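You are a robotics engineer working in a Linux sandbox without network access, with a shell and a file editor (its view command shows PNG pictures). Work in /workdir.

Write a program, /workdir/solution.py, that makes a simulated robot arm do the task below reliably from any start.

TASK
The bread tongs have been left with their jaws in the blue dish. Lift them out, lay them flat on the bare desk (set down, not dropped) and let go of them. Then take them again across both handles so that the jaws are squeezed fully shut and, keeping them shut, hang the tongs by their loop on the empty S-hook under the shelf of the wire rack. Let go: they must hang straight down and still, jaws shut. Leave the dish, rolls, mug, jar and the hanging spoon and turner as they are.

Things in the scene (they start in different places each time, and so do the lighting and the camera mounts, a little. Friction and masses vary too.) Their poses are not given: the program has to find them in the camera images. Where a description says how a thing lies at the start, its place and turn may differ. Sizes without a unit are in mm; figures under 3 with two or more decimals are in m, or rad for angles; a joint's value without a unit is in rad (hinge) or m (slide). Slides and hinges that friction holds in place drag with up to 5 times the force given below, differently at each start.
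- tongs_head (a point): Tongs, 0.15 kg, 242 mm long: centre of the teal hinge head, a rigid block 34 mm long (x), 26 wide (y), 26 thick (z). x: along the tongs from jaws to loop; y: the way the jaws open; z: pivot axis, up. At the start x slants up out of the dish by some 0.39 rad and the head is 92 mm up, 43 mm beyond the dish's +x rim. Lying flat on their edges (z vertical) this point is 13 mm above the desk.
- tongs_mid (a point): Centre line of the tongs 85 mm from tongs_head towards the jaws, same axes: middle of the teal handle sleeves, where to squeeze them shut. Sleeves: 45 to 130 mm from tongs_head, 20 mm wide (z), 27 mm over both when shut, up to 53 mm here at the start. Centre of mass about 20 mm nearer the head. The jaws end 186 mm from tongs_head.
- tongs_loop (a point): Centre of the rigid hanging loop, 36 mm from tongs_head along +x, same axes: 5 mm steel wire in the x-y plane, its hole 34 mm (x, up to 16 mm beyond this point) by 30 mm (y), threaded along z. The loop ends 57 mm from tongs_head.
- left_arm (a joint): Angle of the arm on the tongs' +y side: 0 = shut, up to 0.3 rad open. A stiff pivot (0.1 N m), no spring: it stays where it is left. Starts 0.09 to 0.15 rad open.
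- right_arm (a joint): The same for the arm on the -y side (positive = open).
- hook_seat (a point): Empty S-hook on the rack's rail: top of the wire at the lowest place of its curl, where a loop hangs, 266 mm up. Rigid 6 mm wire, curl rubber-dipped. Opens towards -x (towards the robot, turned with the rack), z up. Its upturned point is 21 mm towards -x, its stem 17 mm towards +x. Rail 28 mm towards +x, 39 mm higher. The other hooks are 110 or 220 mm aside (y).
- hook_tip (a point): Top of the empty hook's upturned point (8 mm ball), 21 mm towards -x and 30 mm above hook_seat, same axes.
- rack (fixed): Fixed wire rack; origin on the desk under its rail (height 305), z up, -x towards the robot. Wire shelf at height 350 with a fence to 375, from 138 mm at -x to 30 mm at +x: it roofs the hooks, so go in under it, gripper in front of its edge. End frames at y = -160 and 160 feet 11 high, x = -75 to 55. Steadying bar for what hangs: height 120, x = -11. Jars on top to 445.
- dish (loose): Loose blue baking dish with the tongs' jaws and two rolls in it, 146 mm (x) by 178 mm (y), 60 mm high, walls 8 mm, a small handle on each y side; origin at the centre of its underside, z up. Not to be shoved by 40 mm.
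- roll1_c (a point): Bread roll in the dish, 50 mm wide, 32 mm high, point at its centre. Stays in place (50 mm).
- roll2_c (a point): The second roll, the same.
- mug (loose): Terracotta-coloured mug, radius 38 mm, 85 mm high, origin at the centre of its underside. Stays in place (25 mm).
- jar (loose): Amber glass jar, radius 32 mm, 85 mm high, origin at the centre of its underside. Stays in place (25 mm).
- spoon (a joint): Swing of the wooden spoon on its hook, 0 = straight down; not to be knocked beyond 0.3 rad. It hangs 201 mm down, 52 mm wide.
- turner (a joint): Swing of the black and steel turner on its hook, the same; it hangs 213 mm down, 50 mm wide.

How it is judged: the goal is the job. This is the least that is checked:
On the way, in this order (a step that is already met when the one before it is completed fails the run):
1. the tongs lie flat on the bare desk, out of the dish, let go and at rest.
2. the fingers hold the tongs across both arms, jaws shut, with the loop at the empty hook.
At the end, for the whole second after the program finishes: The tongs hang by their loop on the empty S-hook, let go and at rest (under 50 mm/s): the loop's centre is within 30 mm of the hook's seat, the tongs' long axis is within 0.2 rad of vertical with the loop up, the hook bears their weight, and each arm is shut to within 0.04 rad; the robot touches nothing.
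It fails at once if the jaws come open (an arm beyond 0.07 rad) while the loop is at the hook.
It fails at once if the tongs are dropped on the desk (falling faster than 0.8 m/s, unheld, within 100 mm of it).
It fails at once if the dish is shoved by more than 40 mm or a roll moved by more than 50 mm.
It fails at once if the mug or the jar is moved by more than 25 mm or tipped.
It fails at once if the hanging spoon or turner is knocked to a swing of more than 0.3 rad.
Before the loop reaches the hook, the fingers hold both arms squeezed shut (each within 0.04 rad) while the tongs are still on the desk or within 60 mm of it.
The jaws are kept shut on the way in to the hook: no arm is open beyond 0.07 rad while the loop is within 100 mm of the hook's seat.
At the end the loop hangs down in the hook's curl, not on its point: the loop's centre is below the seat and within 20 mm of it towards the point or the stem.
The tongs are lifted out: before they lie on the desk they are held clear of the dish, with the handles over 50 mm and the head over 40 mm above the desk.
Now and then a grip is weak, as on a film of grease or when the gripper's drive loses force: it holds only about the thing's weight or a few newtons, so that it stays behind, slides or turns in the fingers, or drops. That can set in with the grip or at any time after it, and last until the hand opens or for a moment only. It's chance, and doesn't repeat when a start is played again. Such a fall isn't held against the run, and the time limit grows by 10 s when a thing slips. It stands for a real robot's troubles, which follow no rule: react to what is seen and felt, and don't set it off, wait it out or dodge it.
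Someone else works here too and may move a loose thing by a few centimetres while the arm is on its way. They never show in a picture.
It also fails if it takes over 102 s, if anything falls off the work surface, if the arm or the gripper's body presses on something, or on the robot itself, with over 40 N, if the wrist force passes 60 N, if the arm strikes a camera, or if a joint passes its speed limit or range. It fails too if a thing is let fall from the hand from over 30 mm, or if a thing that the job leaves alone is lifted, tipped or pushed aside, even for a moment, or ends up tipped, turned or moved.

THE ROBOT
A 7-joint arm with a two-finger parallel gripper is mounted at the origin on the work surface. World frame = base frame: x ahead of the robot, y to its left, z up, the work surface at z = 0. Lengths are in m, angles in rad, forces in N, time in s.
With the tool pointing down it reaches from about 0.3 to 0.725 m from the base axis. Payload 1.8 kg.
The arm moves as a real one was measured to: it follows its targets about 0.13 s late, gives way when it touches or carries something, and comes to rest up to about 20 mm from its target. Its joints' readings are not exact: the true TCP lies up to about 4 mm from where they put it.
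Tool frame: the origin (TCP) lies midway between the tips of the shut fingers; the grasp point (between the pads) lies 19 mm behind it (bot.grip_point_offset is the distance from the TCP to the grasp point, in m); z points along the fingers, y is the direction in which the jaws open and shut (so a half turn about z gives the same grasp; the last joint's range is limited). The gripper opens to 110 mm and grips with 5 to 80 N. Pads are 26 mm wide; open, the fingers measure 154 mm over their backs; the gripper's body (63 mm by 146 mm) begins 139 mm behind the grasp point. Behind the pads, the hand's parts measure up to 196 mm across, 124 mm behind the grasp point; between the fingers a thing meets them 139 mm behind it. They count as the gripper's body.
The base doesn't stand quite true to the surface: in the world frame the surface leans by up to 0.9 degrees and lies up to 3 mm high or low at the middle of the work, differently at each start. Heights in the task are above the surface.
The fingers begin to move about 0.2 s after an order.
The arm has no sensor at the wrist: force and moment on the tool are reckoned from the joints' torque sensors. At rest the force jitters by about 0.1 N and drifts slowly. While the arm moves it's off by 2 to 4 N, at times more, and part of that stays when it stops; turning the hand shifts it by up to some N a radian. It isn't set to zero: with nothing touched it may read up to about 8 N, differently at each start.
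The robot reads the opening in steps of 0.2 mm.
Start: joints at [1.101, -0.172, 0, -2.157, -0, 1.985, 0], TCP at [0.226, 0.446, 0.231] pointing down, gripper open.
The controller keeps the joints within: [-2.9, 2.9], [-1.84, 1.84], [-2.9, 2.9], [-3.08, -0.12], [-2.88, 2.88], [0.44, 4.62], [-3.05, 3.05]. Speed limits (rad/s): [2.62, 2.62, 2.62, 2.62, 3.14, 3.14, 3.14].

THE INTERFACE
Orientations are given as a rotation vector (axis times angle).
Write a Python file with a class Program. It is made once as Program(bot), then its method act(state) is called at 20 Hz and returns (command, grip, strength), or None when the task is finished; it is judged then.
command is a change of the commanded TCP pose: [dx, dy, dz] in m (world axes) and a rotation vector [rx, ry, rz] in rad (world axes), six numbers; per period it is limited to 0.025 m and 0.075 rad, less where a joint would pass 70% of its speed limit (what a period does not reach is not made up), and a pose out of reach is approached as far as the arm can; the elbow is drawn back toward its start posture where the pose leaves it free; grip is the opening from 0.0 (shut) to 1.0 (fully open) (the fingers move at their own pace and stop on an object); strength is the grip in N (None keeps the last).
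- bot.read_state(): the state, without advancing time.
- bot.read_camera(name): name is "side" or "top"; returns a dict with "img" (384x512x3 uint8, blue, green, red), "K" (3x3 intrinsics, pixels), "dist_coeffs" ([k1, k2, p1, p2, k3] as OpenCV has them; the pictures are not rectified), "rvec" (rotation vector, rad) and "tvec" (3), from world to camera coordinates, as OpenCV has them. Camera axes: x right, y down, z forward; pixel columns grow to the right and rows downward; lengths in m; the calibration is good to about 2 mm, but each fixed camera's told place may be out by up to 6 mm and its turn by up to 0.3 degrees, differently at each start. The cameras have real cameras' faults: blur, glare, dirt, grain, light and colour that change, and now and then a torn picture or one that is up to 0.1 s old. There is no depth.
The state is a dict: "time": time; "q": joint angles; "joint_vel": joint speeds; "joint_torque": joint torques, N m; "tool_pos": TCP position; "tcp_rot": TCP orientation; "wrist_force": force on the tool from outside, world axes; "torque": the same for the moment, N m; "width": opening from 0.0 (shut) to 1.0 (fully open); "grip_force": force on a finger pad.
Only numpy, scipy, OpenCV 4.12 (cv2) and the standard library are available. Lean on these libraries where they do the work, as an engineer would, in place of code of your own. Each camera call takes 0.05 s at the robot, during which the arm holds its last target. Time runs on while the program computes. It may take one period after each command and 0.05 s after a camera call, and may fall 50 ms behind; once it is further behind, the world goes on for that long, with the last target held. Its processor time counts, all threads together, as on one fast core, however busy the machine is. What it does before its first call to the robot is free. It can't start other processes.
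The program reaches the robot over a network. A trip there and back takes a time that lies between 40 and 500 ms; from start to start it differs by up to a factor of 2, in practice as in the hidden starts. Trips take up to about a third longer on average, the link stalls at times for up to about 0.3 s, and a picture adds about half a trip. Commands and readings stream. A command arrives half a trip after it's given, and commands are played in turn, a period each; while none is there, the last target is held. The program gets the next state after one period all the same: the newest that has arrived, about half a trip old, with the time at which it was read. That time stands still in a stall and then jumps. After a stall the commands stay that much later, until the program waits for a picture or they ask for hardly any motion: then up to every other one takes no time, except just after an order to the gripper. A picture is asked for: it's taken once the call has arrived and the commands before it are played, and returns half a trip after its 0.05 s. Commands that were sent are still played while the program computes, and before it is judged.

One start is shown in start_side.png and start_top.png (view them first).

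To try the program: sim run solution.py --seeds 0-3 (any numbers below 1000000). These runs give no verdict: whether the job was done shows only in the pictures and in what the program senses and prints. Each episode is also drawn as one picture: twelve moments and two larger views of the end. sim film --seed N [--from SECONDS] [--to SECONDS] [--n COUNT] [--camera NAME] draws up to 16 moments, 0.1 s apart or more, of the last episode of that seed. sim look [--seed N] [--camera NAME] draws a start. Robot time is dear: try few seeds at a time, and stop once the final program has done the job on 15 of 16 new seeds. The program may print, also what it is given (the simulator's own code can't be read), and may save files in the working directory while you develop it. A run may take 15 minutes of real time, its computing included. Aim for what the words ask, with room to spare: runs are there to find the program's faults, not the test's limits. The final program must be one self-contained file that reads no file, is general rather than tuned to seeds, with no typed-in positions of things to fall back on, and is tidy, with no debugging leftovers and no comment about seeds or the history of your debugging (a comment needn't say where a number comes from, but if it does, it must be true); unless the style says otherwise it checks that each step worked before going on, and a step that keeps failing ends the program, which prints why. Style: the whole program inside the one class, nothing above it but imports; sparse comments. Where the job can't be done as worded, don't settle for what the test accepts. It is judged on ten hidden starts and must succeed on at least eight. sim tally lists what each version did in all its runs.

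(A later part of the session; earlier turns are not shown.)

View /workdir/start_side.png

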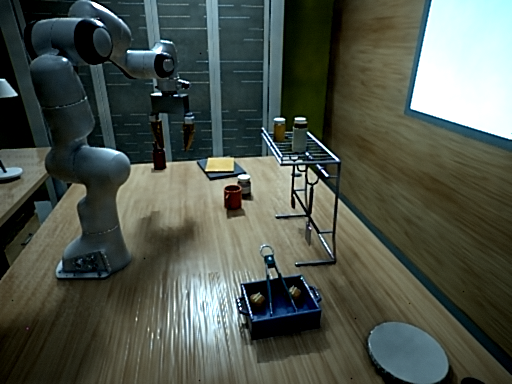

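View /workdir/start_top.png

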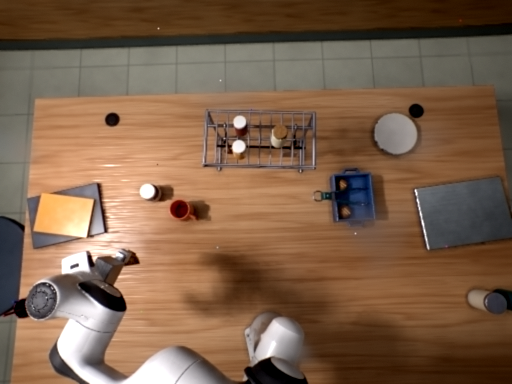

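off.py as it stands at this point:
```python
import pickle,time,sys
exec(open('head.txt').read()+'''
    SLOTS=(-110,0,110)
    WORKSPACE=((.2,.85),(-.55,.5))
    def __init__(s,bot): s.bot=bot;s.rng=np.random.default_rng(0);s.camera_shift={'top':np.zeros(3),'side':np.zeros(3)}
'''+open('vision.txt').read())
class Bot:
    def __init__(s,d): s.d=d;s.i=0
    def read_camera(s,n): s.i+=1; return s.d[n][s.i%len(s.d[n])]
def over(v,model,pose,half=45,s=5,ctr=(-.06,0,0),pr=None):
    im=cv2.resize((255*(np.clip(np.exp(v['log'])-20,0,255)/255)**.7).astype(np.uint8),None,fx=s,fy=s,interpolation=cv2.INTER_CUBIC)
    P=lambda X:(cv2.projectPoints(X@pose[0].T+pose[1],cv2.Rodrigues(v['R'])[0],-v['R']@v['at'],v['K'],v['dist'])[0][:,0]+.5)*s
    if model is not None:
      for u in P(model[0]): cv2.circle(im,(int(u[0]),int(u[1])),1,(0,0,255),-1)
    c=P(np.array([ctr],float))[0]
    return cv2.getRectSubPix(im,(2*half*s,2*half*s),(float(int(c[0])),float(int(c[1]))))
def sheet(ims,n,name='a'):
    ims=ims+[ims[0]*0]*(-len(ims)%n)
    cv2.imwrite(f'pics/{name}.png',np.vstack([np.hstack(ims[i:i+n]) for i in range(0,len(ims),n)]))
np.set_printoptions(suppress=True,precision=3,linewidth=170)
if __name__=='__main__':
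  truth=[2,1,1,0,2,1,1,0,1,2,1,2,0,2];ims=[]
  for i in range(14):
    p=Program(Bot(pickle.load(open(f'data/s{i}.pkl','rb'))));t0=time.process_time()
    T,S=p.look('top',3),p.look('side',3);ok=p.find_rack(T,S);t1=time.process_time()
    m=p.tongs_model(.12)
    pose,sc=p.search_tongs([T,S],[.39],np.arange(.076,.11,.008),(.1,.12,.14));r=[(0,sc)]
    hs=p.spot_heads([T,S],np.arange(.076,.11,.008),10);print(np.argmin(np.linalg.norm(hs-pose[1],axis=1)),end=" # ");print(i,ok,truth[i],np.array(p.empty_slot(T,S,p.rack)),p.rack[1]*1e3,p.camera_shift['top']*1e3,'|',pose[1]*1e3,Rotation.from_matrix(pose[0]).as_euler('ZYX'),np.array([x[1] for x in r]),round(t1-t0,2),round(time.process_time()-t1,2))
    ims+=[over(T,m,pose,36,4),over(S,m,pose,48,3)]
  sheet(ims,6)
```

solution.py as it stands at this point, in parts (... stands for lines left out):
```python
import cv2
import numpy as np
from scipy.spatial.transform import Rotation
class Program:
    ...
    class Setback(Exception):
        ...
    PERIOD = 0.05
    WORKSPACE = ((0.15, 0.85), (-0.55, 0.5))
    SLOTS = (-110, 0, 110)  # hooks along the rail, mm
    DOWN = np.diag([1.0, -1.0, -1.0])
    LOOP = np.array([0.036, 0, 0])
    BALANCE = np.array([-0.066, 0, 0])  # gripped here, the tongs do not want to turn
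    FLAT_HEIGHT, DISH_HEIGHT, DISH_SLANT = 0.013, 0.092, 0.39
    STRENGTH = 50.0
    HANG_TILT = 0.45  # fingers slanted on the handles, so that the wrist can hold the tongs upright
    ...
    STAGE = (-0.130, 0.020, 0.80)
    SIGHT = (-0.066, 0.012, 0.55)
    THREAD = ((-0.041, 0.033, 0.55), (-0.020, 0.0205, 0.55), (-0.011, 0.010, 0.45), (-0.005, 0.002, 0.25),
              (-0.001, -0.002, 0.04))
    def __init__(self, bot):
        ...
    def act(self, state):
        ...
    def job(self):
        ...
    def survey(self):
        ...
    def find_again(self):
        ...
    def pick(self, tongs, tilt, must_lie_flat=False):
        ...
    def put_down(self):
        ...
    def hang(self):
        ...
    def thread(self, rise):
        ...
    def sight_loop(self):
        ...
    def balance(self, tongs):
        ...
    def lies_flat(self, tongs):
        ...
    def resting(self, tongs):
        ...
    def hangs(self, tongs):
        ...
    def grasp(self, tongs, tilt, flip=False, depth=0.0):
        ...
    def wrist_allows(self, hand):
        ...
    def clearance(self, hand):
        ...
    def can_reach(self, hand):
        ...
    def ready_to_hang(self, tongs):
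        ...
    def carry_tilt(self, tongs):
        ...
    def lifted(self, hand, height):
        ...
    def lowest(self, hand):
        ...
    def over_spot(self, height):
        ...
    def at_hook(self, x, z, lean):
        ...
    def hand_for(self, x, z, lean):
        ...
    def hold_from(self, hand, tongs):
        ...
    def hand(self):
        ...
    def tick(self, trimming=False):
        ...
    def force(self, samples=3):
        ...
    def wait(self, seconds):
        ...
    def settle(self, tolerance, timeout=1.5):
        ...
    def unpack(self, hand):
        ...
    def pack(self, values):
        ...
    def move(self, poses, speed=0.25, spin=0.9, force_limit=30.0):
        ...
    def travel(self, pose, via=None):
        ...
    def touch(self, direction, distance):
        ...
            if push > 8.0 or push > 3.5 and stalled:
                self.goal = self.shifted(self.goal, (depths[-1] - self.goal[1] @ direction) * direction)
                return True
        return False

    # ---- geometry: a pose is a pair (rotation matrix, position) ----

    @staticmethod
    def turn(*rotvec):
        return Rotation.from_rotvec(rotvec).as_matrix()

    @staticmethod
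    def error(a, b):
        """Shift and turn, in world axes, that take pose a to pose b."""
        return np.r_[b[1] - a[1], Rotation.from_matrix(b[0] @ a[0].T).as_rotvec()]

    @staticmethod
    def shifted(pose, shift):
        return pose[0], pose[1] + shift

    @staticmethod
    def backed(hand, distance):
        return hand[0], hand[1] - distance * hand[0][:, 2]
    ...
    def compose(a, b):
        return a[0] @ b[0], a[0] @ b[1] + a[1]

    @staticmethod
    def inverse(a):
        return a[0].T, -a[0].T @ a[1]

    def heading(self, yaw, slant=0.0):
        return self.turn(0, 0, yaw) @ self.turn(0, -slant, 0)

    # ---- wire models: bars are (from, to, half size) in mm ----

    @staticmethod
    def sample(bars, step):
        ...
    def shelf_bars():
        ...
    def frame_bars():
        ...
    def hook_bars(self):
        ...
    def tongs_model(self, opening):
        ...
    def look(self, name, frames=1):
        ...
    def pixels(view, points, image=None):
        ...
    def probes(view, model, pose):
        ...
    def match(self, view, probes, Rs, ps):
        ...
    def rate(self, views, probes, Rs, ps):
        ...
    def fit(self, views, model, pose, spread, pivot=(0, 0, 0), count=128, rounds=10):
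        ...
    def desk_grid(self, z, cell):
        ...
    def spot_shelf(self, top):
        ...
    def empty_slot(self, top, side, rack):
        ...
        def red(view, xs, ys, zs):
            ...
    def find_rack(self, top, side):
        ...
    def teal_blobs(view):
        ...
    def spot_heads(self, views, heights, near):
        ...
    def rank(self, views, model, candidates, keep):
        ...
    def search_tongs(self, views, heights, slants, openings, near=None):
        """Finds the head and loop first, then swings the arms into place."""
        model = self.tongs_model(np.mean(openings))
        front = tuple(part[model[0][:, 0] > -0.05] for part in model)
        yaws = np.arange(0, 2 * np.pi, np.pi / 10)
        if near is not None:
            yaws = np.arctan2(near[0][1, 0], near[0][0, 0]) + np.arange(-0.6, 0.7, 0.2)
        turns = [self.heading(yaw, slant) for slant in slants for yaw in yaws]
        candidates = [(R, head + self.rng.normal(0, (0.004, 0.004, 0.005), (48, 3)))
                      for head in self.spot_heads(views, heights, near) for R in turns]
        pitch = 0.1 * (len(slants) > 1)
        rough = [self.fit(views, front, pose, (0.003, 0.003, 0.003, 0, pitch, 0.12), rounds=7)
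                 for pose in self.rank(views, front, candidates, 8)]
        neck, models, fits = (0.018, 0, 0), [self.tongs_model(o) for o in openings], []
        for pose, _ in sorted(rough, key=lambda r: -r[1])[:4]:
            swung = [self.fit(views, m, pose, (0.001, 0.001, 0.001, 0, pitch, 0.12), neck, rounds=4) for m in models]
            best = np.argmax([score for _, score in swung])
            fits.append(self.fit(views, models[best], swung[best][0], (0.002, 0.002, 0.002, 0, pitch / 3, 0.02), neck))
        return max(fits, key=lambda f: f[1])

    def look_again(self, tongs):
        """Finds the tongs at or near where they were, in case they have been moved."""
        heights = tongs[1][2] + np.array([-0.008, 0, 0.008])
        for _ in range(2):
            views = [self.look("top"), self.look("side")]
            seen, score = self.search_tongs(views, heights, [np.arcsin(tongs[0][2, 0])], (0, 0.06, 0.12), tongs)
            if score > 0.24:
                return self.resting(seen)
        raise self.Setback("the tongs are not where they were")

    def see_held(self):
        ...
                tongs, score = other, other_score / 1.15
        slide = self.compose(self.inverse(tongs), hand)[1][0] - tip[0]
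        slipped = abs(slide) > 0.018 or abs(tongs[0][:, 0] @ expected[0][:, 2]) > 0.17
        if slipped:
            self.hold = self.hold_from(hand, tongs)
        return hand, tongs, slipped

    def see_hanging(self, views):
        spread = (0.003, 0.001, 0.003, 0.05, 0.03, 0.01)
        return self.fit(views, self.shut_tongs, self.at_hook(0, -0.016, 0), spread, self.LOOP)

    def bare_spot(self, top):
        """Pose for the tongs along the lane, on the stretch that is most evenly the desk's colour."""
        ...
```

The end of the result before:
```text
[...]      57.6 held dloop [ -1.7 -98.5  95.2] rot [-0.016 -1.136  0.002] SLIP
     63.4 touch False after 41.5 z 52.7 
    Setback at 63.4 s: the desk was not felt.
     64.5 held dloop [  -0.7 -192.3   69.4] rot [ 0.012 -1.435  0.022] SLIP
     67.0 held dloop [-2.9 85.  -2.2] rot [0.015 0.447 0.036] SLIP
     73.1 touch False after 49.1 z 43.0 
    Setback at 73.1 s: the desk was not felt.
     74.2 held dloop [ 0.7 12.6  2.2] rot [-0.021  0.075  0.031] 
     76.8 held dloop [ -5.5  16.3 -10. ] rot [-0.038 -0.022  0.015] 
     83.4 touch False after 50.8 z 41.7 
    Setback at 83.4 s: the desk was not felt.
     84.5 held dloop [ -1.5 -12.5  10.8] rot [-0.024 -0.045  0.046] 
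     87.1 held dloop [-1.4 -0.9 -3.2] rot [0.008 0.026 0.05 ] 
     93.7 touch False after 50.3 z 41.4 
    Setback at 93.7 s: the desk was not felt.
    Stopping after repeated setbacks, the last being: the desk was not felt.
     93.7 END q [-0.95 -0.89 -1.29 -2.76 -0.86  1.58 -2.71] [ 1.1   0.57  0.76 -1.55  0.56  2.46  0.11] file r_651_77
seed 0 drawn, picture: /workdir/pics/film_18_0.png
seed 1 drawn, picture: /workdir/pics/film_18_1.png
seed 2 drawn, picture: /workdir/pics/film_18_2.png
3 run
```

```bash
cd /workdir; cat > show.py <<'E'
from off import *
def load(n):
    log,pics,ev,rack,seat=pickle.load(open(f'data/{n}.pkl','rb'))
    for v in pics: v['log']=v['log'].astype(np.float32)
    return log,pics,ev,rack,seat
if __name__=='__main__':
    ims=[];p=Program(None);m=p.tongs_model(0)
    for a in sys.argv[1:]:
        n,idx=a.split(':');log,pics,ev,rack,seat=load(n)
        for i in (map(int,idx.split(',')) if idx else range(len(ev))):
            tag,ii,pose,st,h=ev[i]
            for j in ii:
                im=over(pics[j],m,pose,48,4);cv2.putText(im,f"{i} {tag} {st['time']:.1f}",(4,16),0,.55,(255,255,255),2);ims.append(im)
    sheet(ims,4 if len(ims)<=16 else 6)
E
python3 show.py r_642_69:3,4,5,7 r_651_77:3,4,5,7
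```

View /workdir/pics/a.png

View /workdir/pics/film_18_1.png

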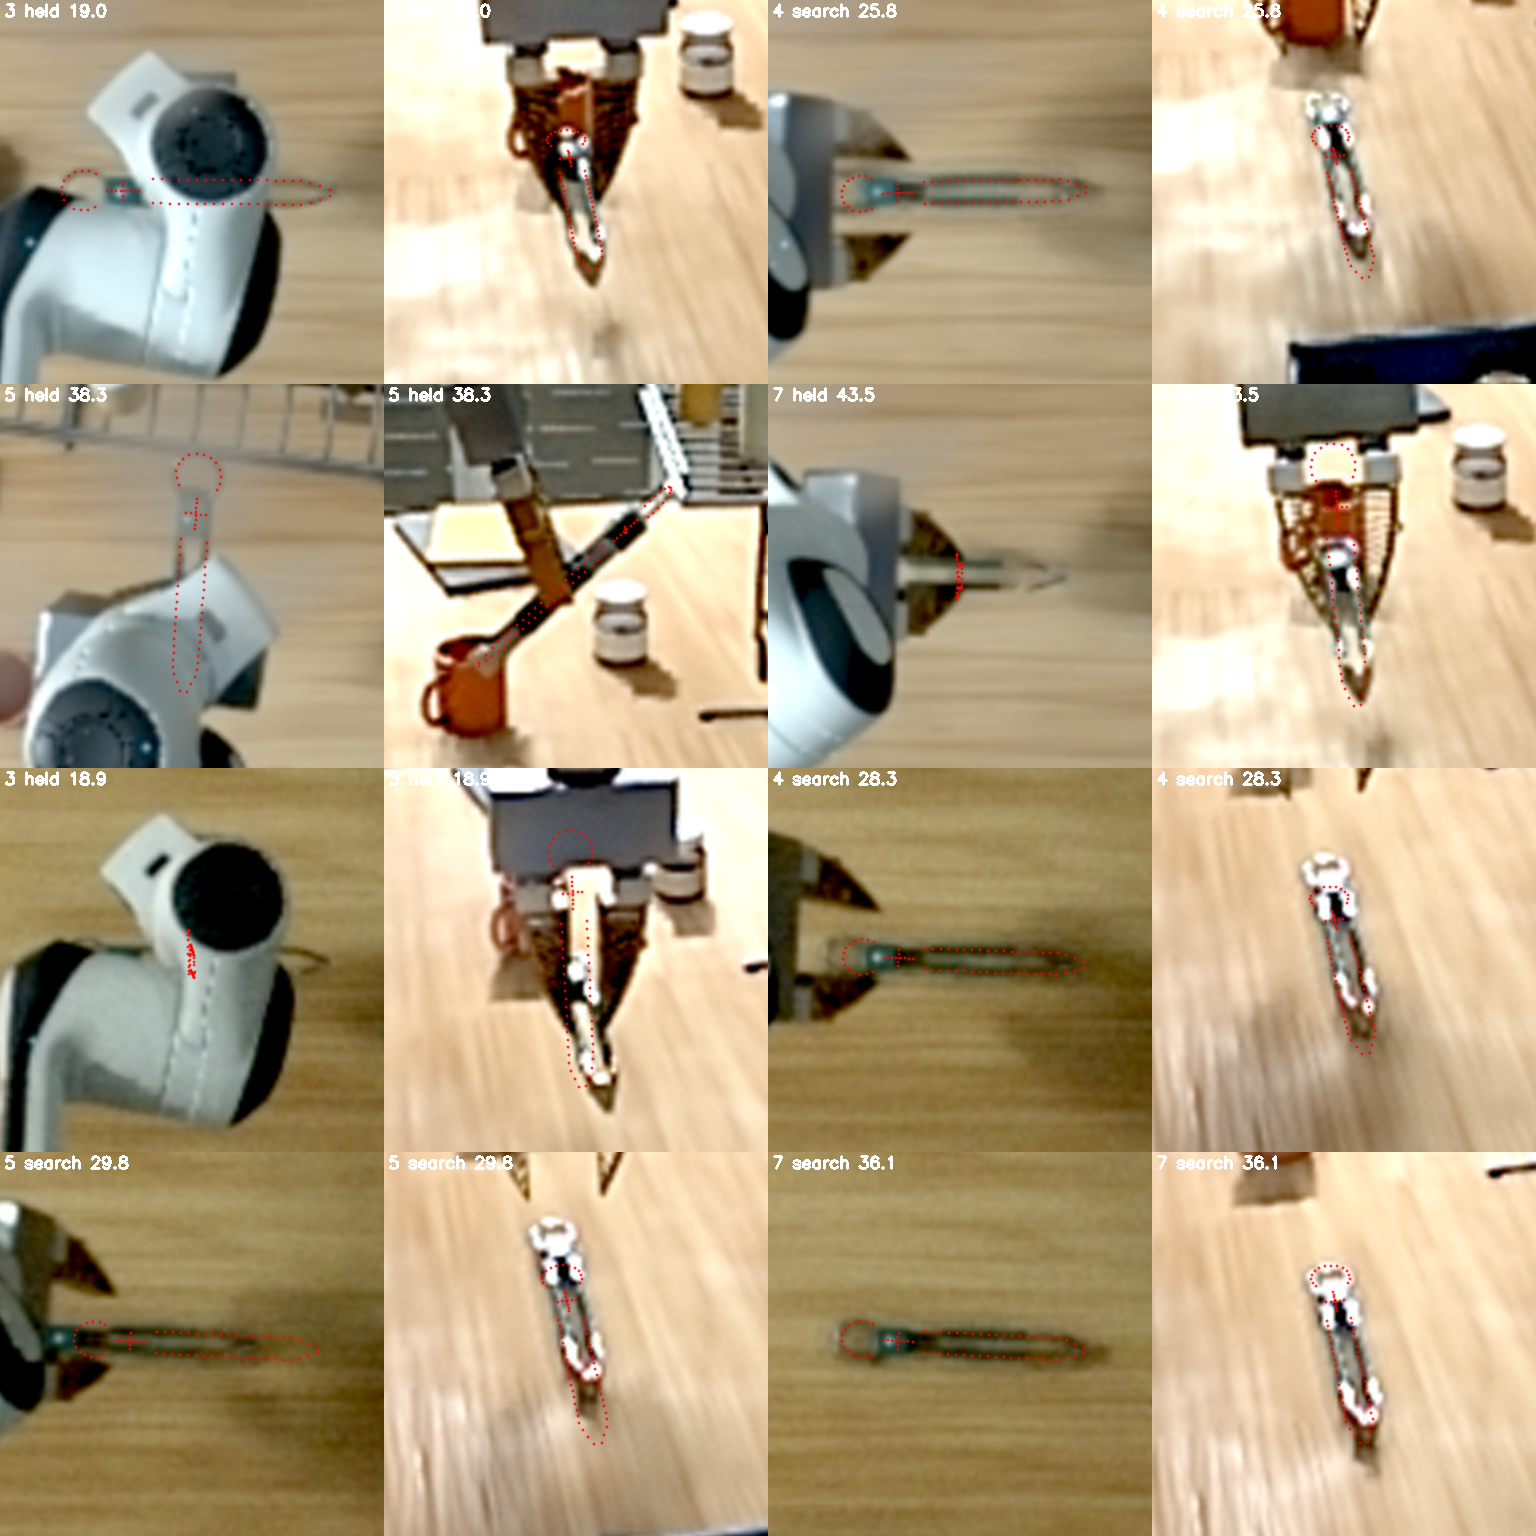

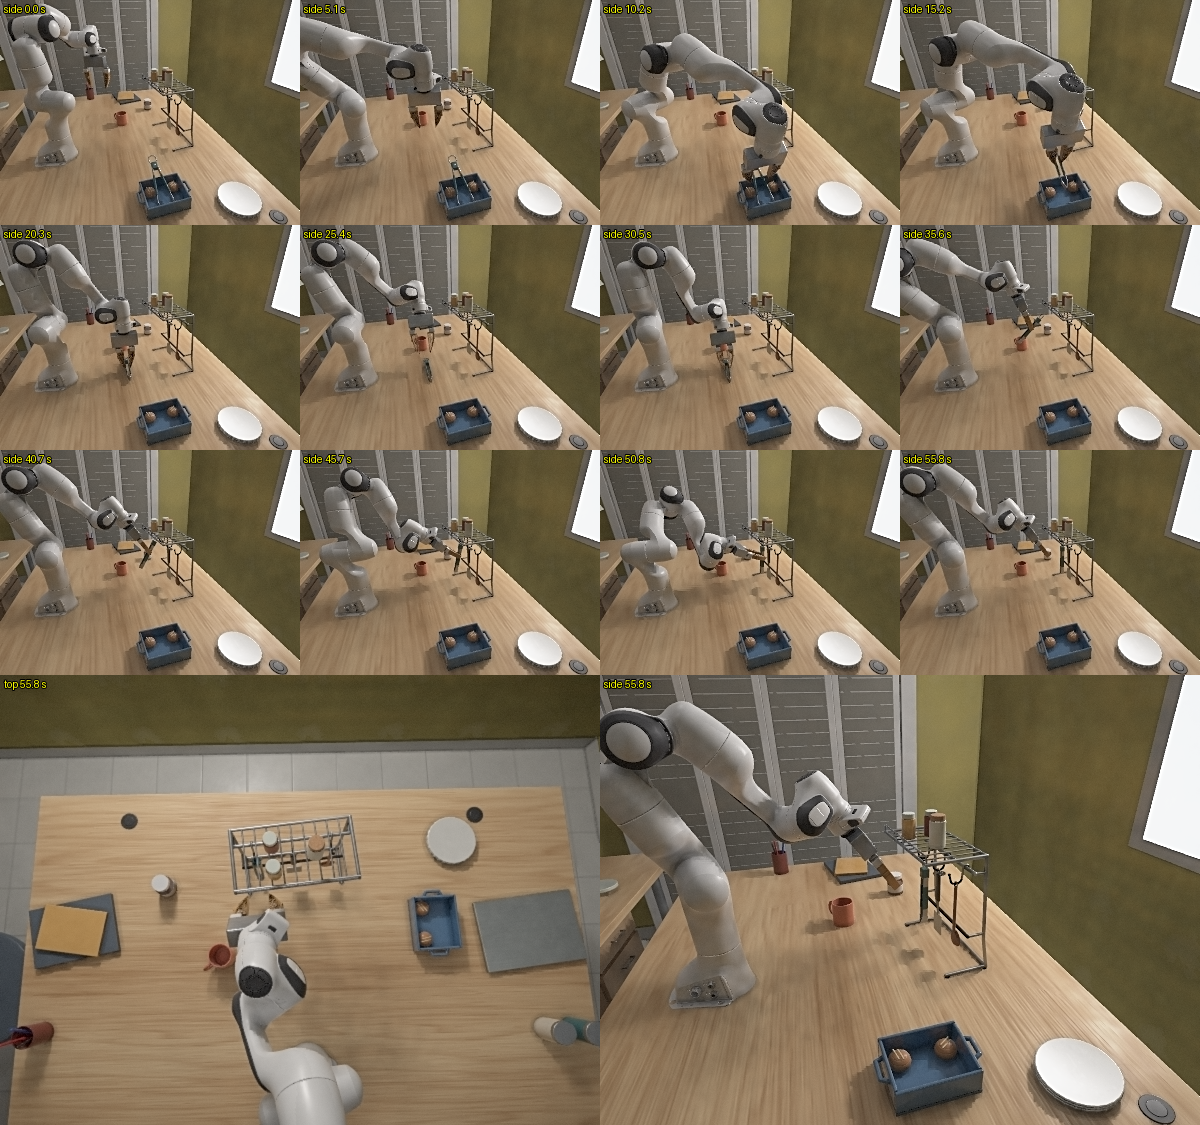

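```bash
cd /workdir; cat > o6.py <<'E'
from show import *
p=Program(None);ims=[]
for n,idx in(('r_642_69',(0,1,4)),('r_651_77',(0,1,4,7)),('r_618_145',(0,1,4))):
    log,pics,ev,rack,seat=load(n)
    for i in idx:
        v=pics[ev[i][1][0]]
        around = cv2.medianBlur((v["log"] * 45).astype(np.uint8), 25) / np.float32(45)
        b,g,r=cv2.split(around-v['log'])
        d=np.sqrt((.7*r)**2+(2*(r-g))**2+(1.5*(r-b))**2);F=d*d/(d*d+.35**2)
        ims+=[over(v,None,ev[i][2],45,4),over({**v,'log':np.log(np.dstack([F]*3)**1.43*255+20)},None,ev[i][2],45,4)]
sheet(ims,6)
E
python3 o6.py
```

View /workdir/pics/a.png

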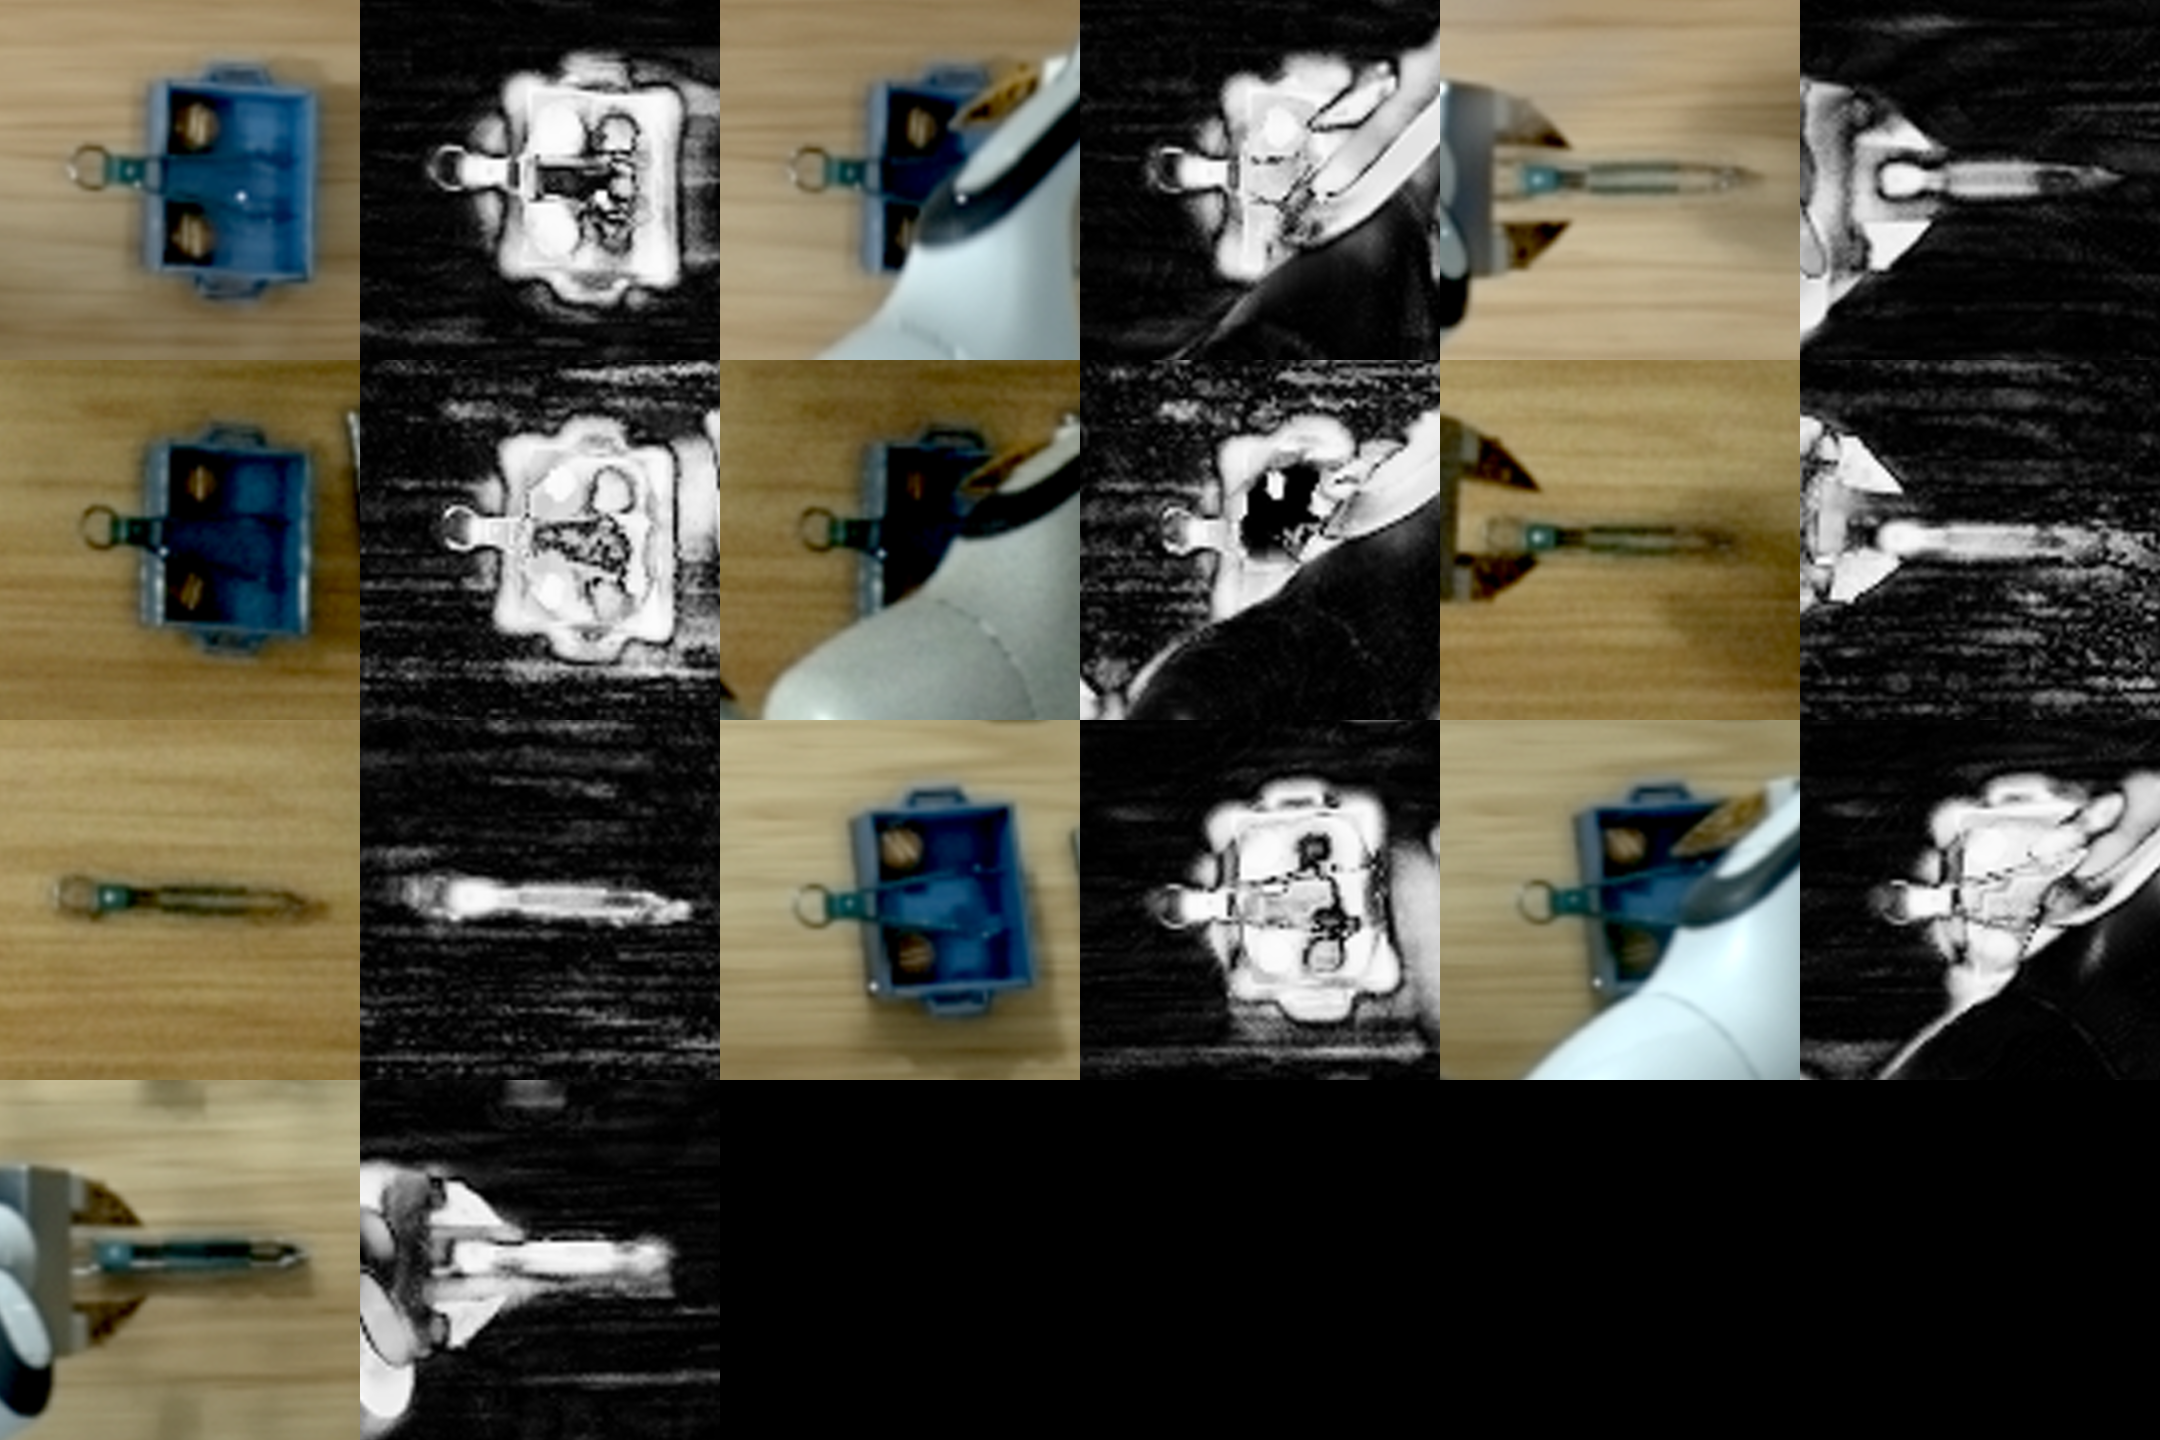

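```bash
cd /workdir; python3 - <<'E'
s=open('vision.txt').read()
a=s.index("    def look_again");b=s.index("    def see_hanging")
s=s[:a]+'''    def search_flat(self, top, centre, reach, yaws):
        """Matches the teal pattern of shut tongs lying on the desk, as seen from above."""
        cell = 0.0025
        x, y = np.meshgrid(np.arange(-0.2, 0.0551, cell), np.arange(-0.03, 0.0301, cell))
        pattern = np.zeros(x.shape, np.float32)
        for x0, x1, y0, y1, teal in ((-0.18, 0, 0, 0.013, 0.25), (-0.13, -0.045, 0, 0.014, 0.55),
                                     (-0.13, -0.045, 0.007, 0.014, 0.8), (-0.017, 0.017, 0, 0.013, 1)):
            pattern[(x >= x0) & (x <= x1) & (np.abs(y) >= y0) & (np.abs(y) <= y1)] = teal
        pattern = cv2.GaussianBlur(pattern, (0, 0), 1.2)
        image = top["log"][..., 1] - 1.25 * top["log"][..., 2]
        x, y = np.meshgrid(np.arange(-0.2 - reach, 0.056 + reach, cell), np.arange(-0.03 - reach, 0.031 + reach, cell))
        grid, found = np.dstack([x, y, np.zeros_like(x)]), []
        for yaw in yaws:
            R = self.heading(yaw)
            points = grid @ R.T + (*centre[:2], 0.021)
            scores = cv2.matchTemplate(self.pixels(top, points, image), pattern, cv2.TM_CCOEFF_NORMED)
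            _, score, _, (col, row) = cv2.minMaxLoc(scores)
            head = points[row, col] + R @ (0.2, 0.03, 0)
            found.append(((R, np.r_[head[:2], self.FLAT_HEIGHT]), score))
        return max(found, key=lambda f: f[1])

    def look_again(self, tongs):
        """Finds the tongs at or near where they were, in case they have been moved."""
        yaw, slant = self.angles(tongs)
        for _ in range(2):
            if self.lies_flat(tongs):
                seen, score = self.search_flat(self.look("top"), tongs[1], 0.1, yaw + np.arange(-0.7, 0.71, 0.025))
                if score > 0.55:
                    return seen
            else:
                views, heights = [self.look("top"), self.look("side")], tongs[1][2] + np.array([-0.008, 0, 0.008])
                seen, score = self.search_tongs(views, heights, [slant], (0, 0.06, 0.12), tongs)
                if score > 0.24:
                    return self.resting(seen)
        raise self.Setback("the tongs are not where they were")

    def see_held(self):
        """Poses of the hand and of the tongs in it, which may have slid or turned between the pads."""
        views = [self.look("top"), self.look("side")]
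        self.state = self.bot.read_state()
        hand, model = self.hand(), self.shut_tongs
        expected, tip = self.compose(hand, self.hold), self.inverse(self.hold)[1]
        tongs, score = max((self.fit(views, model, expected, (0.005, 0.004, 0.004, 0.01, 0.02, 0.01), tip, 192)
                            for _ in range(3)), key=lambda f: f[1])
        candidates = []
        for pitch in np.arange(-0.9, 0.91, 0.06):
            R = expected[0] @ self.turn(0, pitch, 0)
            slides = np.outer(self.rng.uniform(-0.02, 0.13, 100), (1, 0, 0)) + self.rng.normal(0, 0.004, (100, 3))
            candidates.append((R, hand[1] + (slides - (0, 0, tip[2])) @ R.T))
        for pose in self.rank(views, model, candidates, 4):
            other, other_score = self.fit(views, model, pose, (0.01, 0.003, 0.003, 0.01, 0.03, 0.01), tip)
            across = self.compose(self.inverse(other), hand)[1] - tip
            if other_score > 1.1 * score and np.linalg.norm(across[1:]) < 0.016:
                tongs, score = other, other_score / 1.1
        return hand, tongs, score

'''+s[b:]
s=s.replace("yaws = np.arctan2(near[0][1, 0], near[0][0, 0]) + ","yaws = self.angles(near)[0] + ")
s=s.replace('''    def heading(self''','''    @staticmethod
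    def angles(pose):
        """Yaw and upward slant of a pose's x axis."""
        x, y, z = pose[0][:, 0]
        return np.arctan2(y, x), np.arctan2(z, np.hypot(x, y))

    def heading(self''')
open('vision.txt','w').write(s)
s=open('off.py').read()
s=s.replace("    SLOTS=(-110,0,110)\n","    SLOTS=(-110,0,110);FLAT_HEIGHT=.013\n")
open('off.py','w').write(s)
E
cat > o7.py <<'E'
from show import *
p=Program(None);ims=[];m=p.tongs_model(0)
for n,idx in(('r_642_69',(0,4)),('r_651_77',(0,4,5,6,7,9)),('r_618_145',(0,4))):
    log,pics,ev,rack,seat=load(n)
    for i in idx:
        v=pics[ev[i][1][0]];t=time.process_time()
        pose,s=p.search_flat(v,(.38,.05),.1,1.57+np.arange(-.7,.71,.025));t1=time.process_time()
        pose2,s2=p.search_flat(v,(.45,-.05),.4,np.arange(0,6.28,.07))
        print(n,i,pose[1]*1e3,np.array(p.angles(pose)),round(s,2),'|',pose2[1]*1e3,round(s2,2),round(t1-t,2),round(time.process_time()-t1,2))
        ims.append(over(v,m,pose,45,4))
sheet(ims,5)
E
OMP_NUM_THREADS=1 python3 o7.py
```

View /workdir/pics/a.png

```text
r_642_69 0 [441.15   96.819  13.   ] [1.995 0.   ] 0.59 | [593.011 -86.882  13.   ] 0.68 0.05 0.65
r_642_69 4 [372.51   62.506  13.   ] [1.57 0.  ] 0.8 | [373.425  62.411  13.   ] 0.79 0.04 0.64
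r_651_77 0 [483.539  21.524  13.   ] [0.87 0.  ] 0.36 | [630.694  -0.38   13.   ] 0.63 0.04 0.62
r_651_77 4 [397.478  22.486  13.   ] [1.57 0.  ] 0.85 | [399.68   21.583  13.   ] 0.84 0.04 0.61
r_651_77 5 [399.349  24.492  13.   ] [1.545 0.   ] 0.58 | [616.389 236.742  13.   ] 0.65 0.04 0.62
r_651_77 6 [391.085  35.783  13.   ] [1.645 0.   ] 0.46 | [337.962   8.768  13.   ] 0.65 0.04 0.63
r_651_77 7 [399.284  21.993  13.   ] [1.545 0.   ] 0.87 | [399.68   21.583  13.   ] 0.87 0.04 0.63
r_651_77 9 [399.284  21.993  13.   ] [1.545 0.   ] 0.71 | [399.68   21.583  13.   ] 0.71 0.04 0.63
r_618_145 0 [498.604  -2.34   13.   ] [1.845 0.   ] 0.44 | [ 612.909 -171.725   13.   ] 0.66 0.04 0.68
r_618_145 4 [357.512  65.018  13.   ] [1.57 0.  ] 0.89 | [358.509  65.372  13.   ] 0.88 0.04 0.66
```

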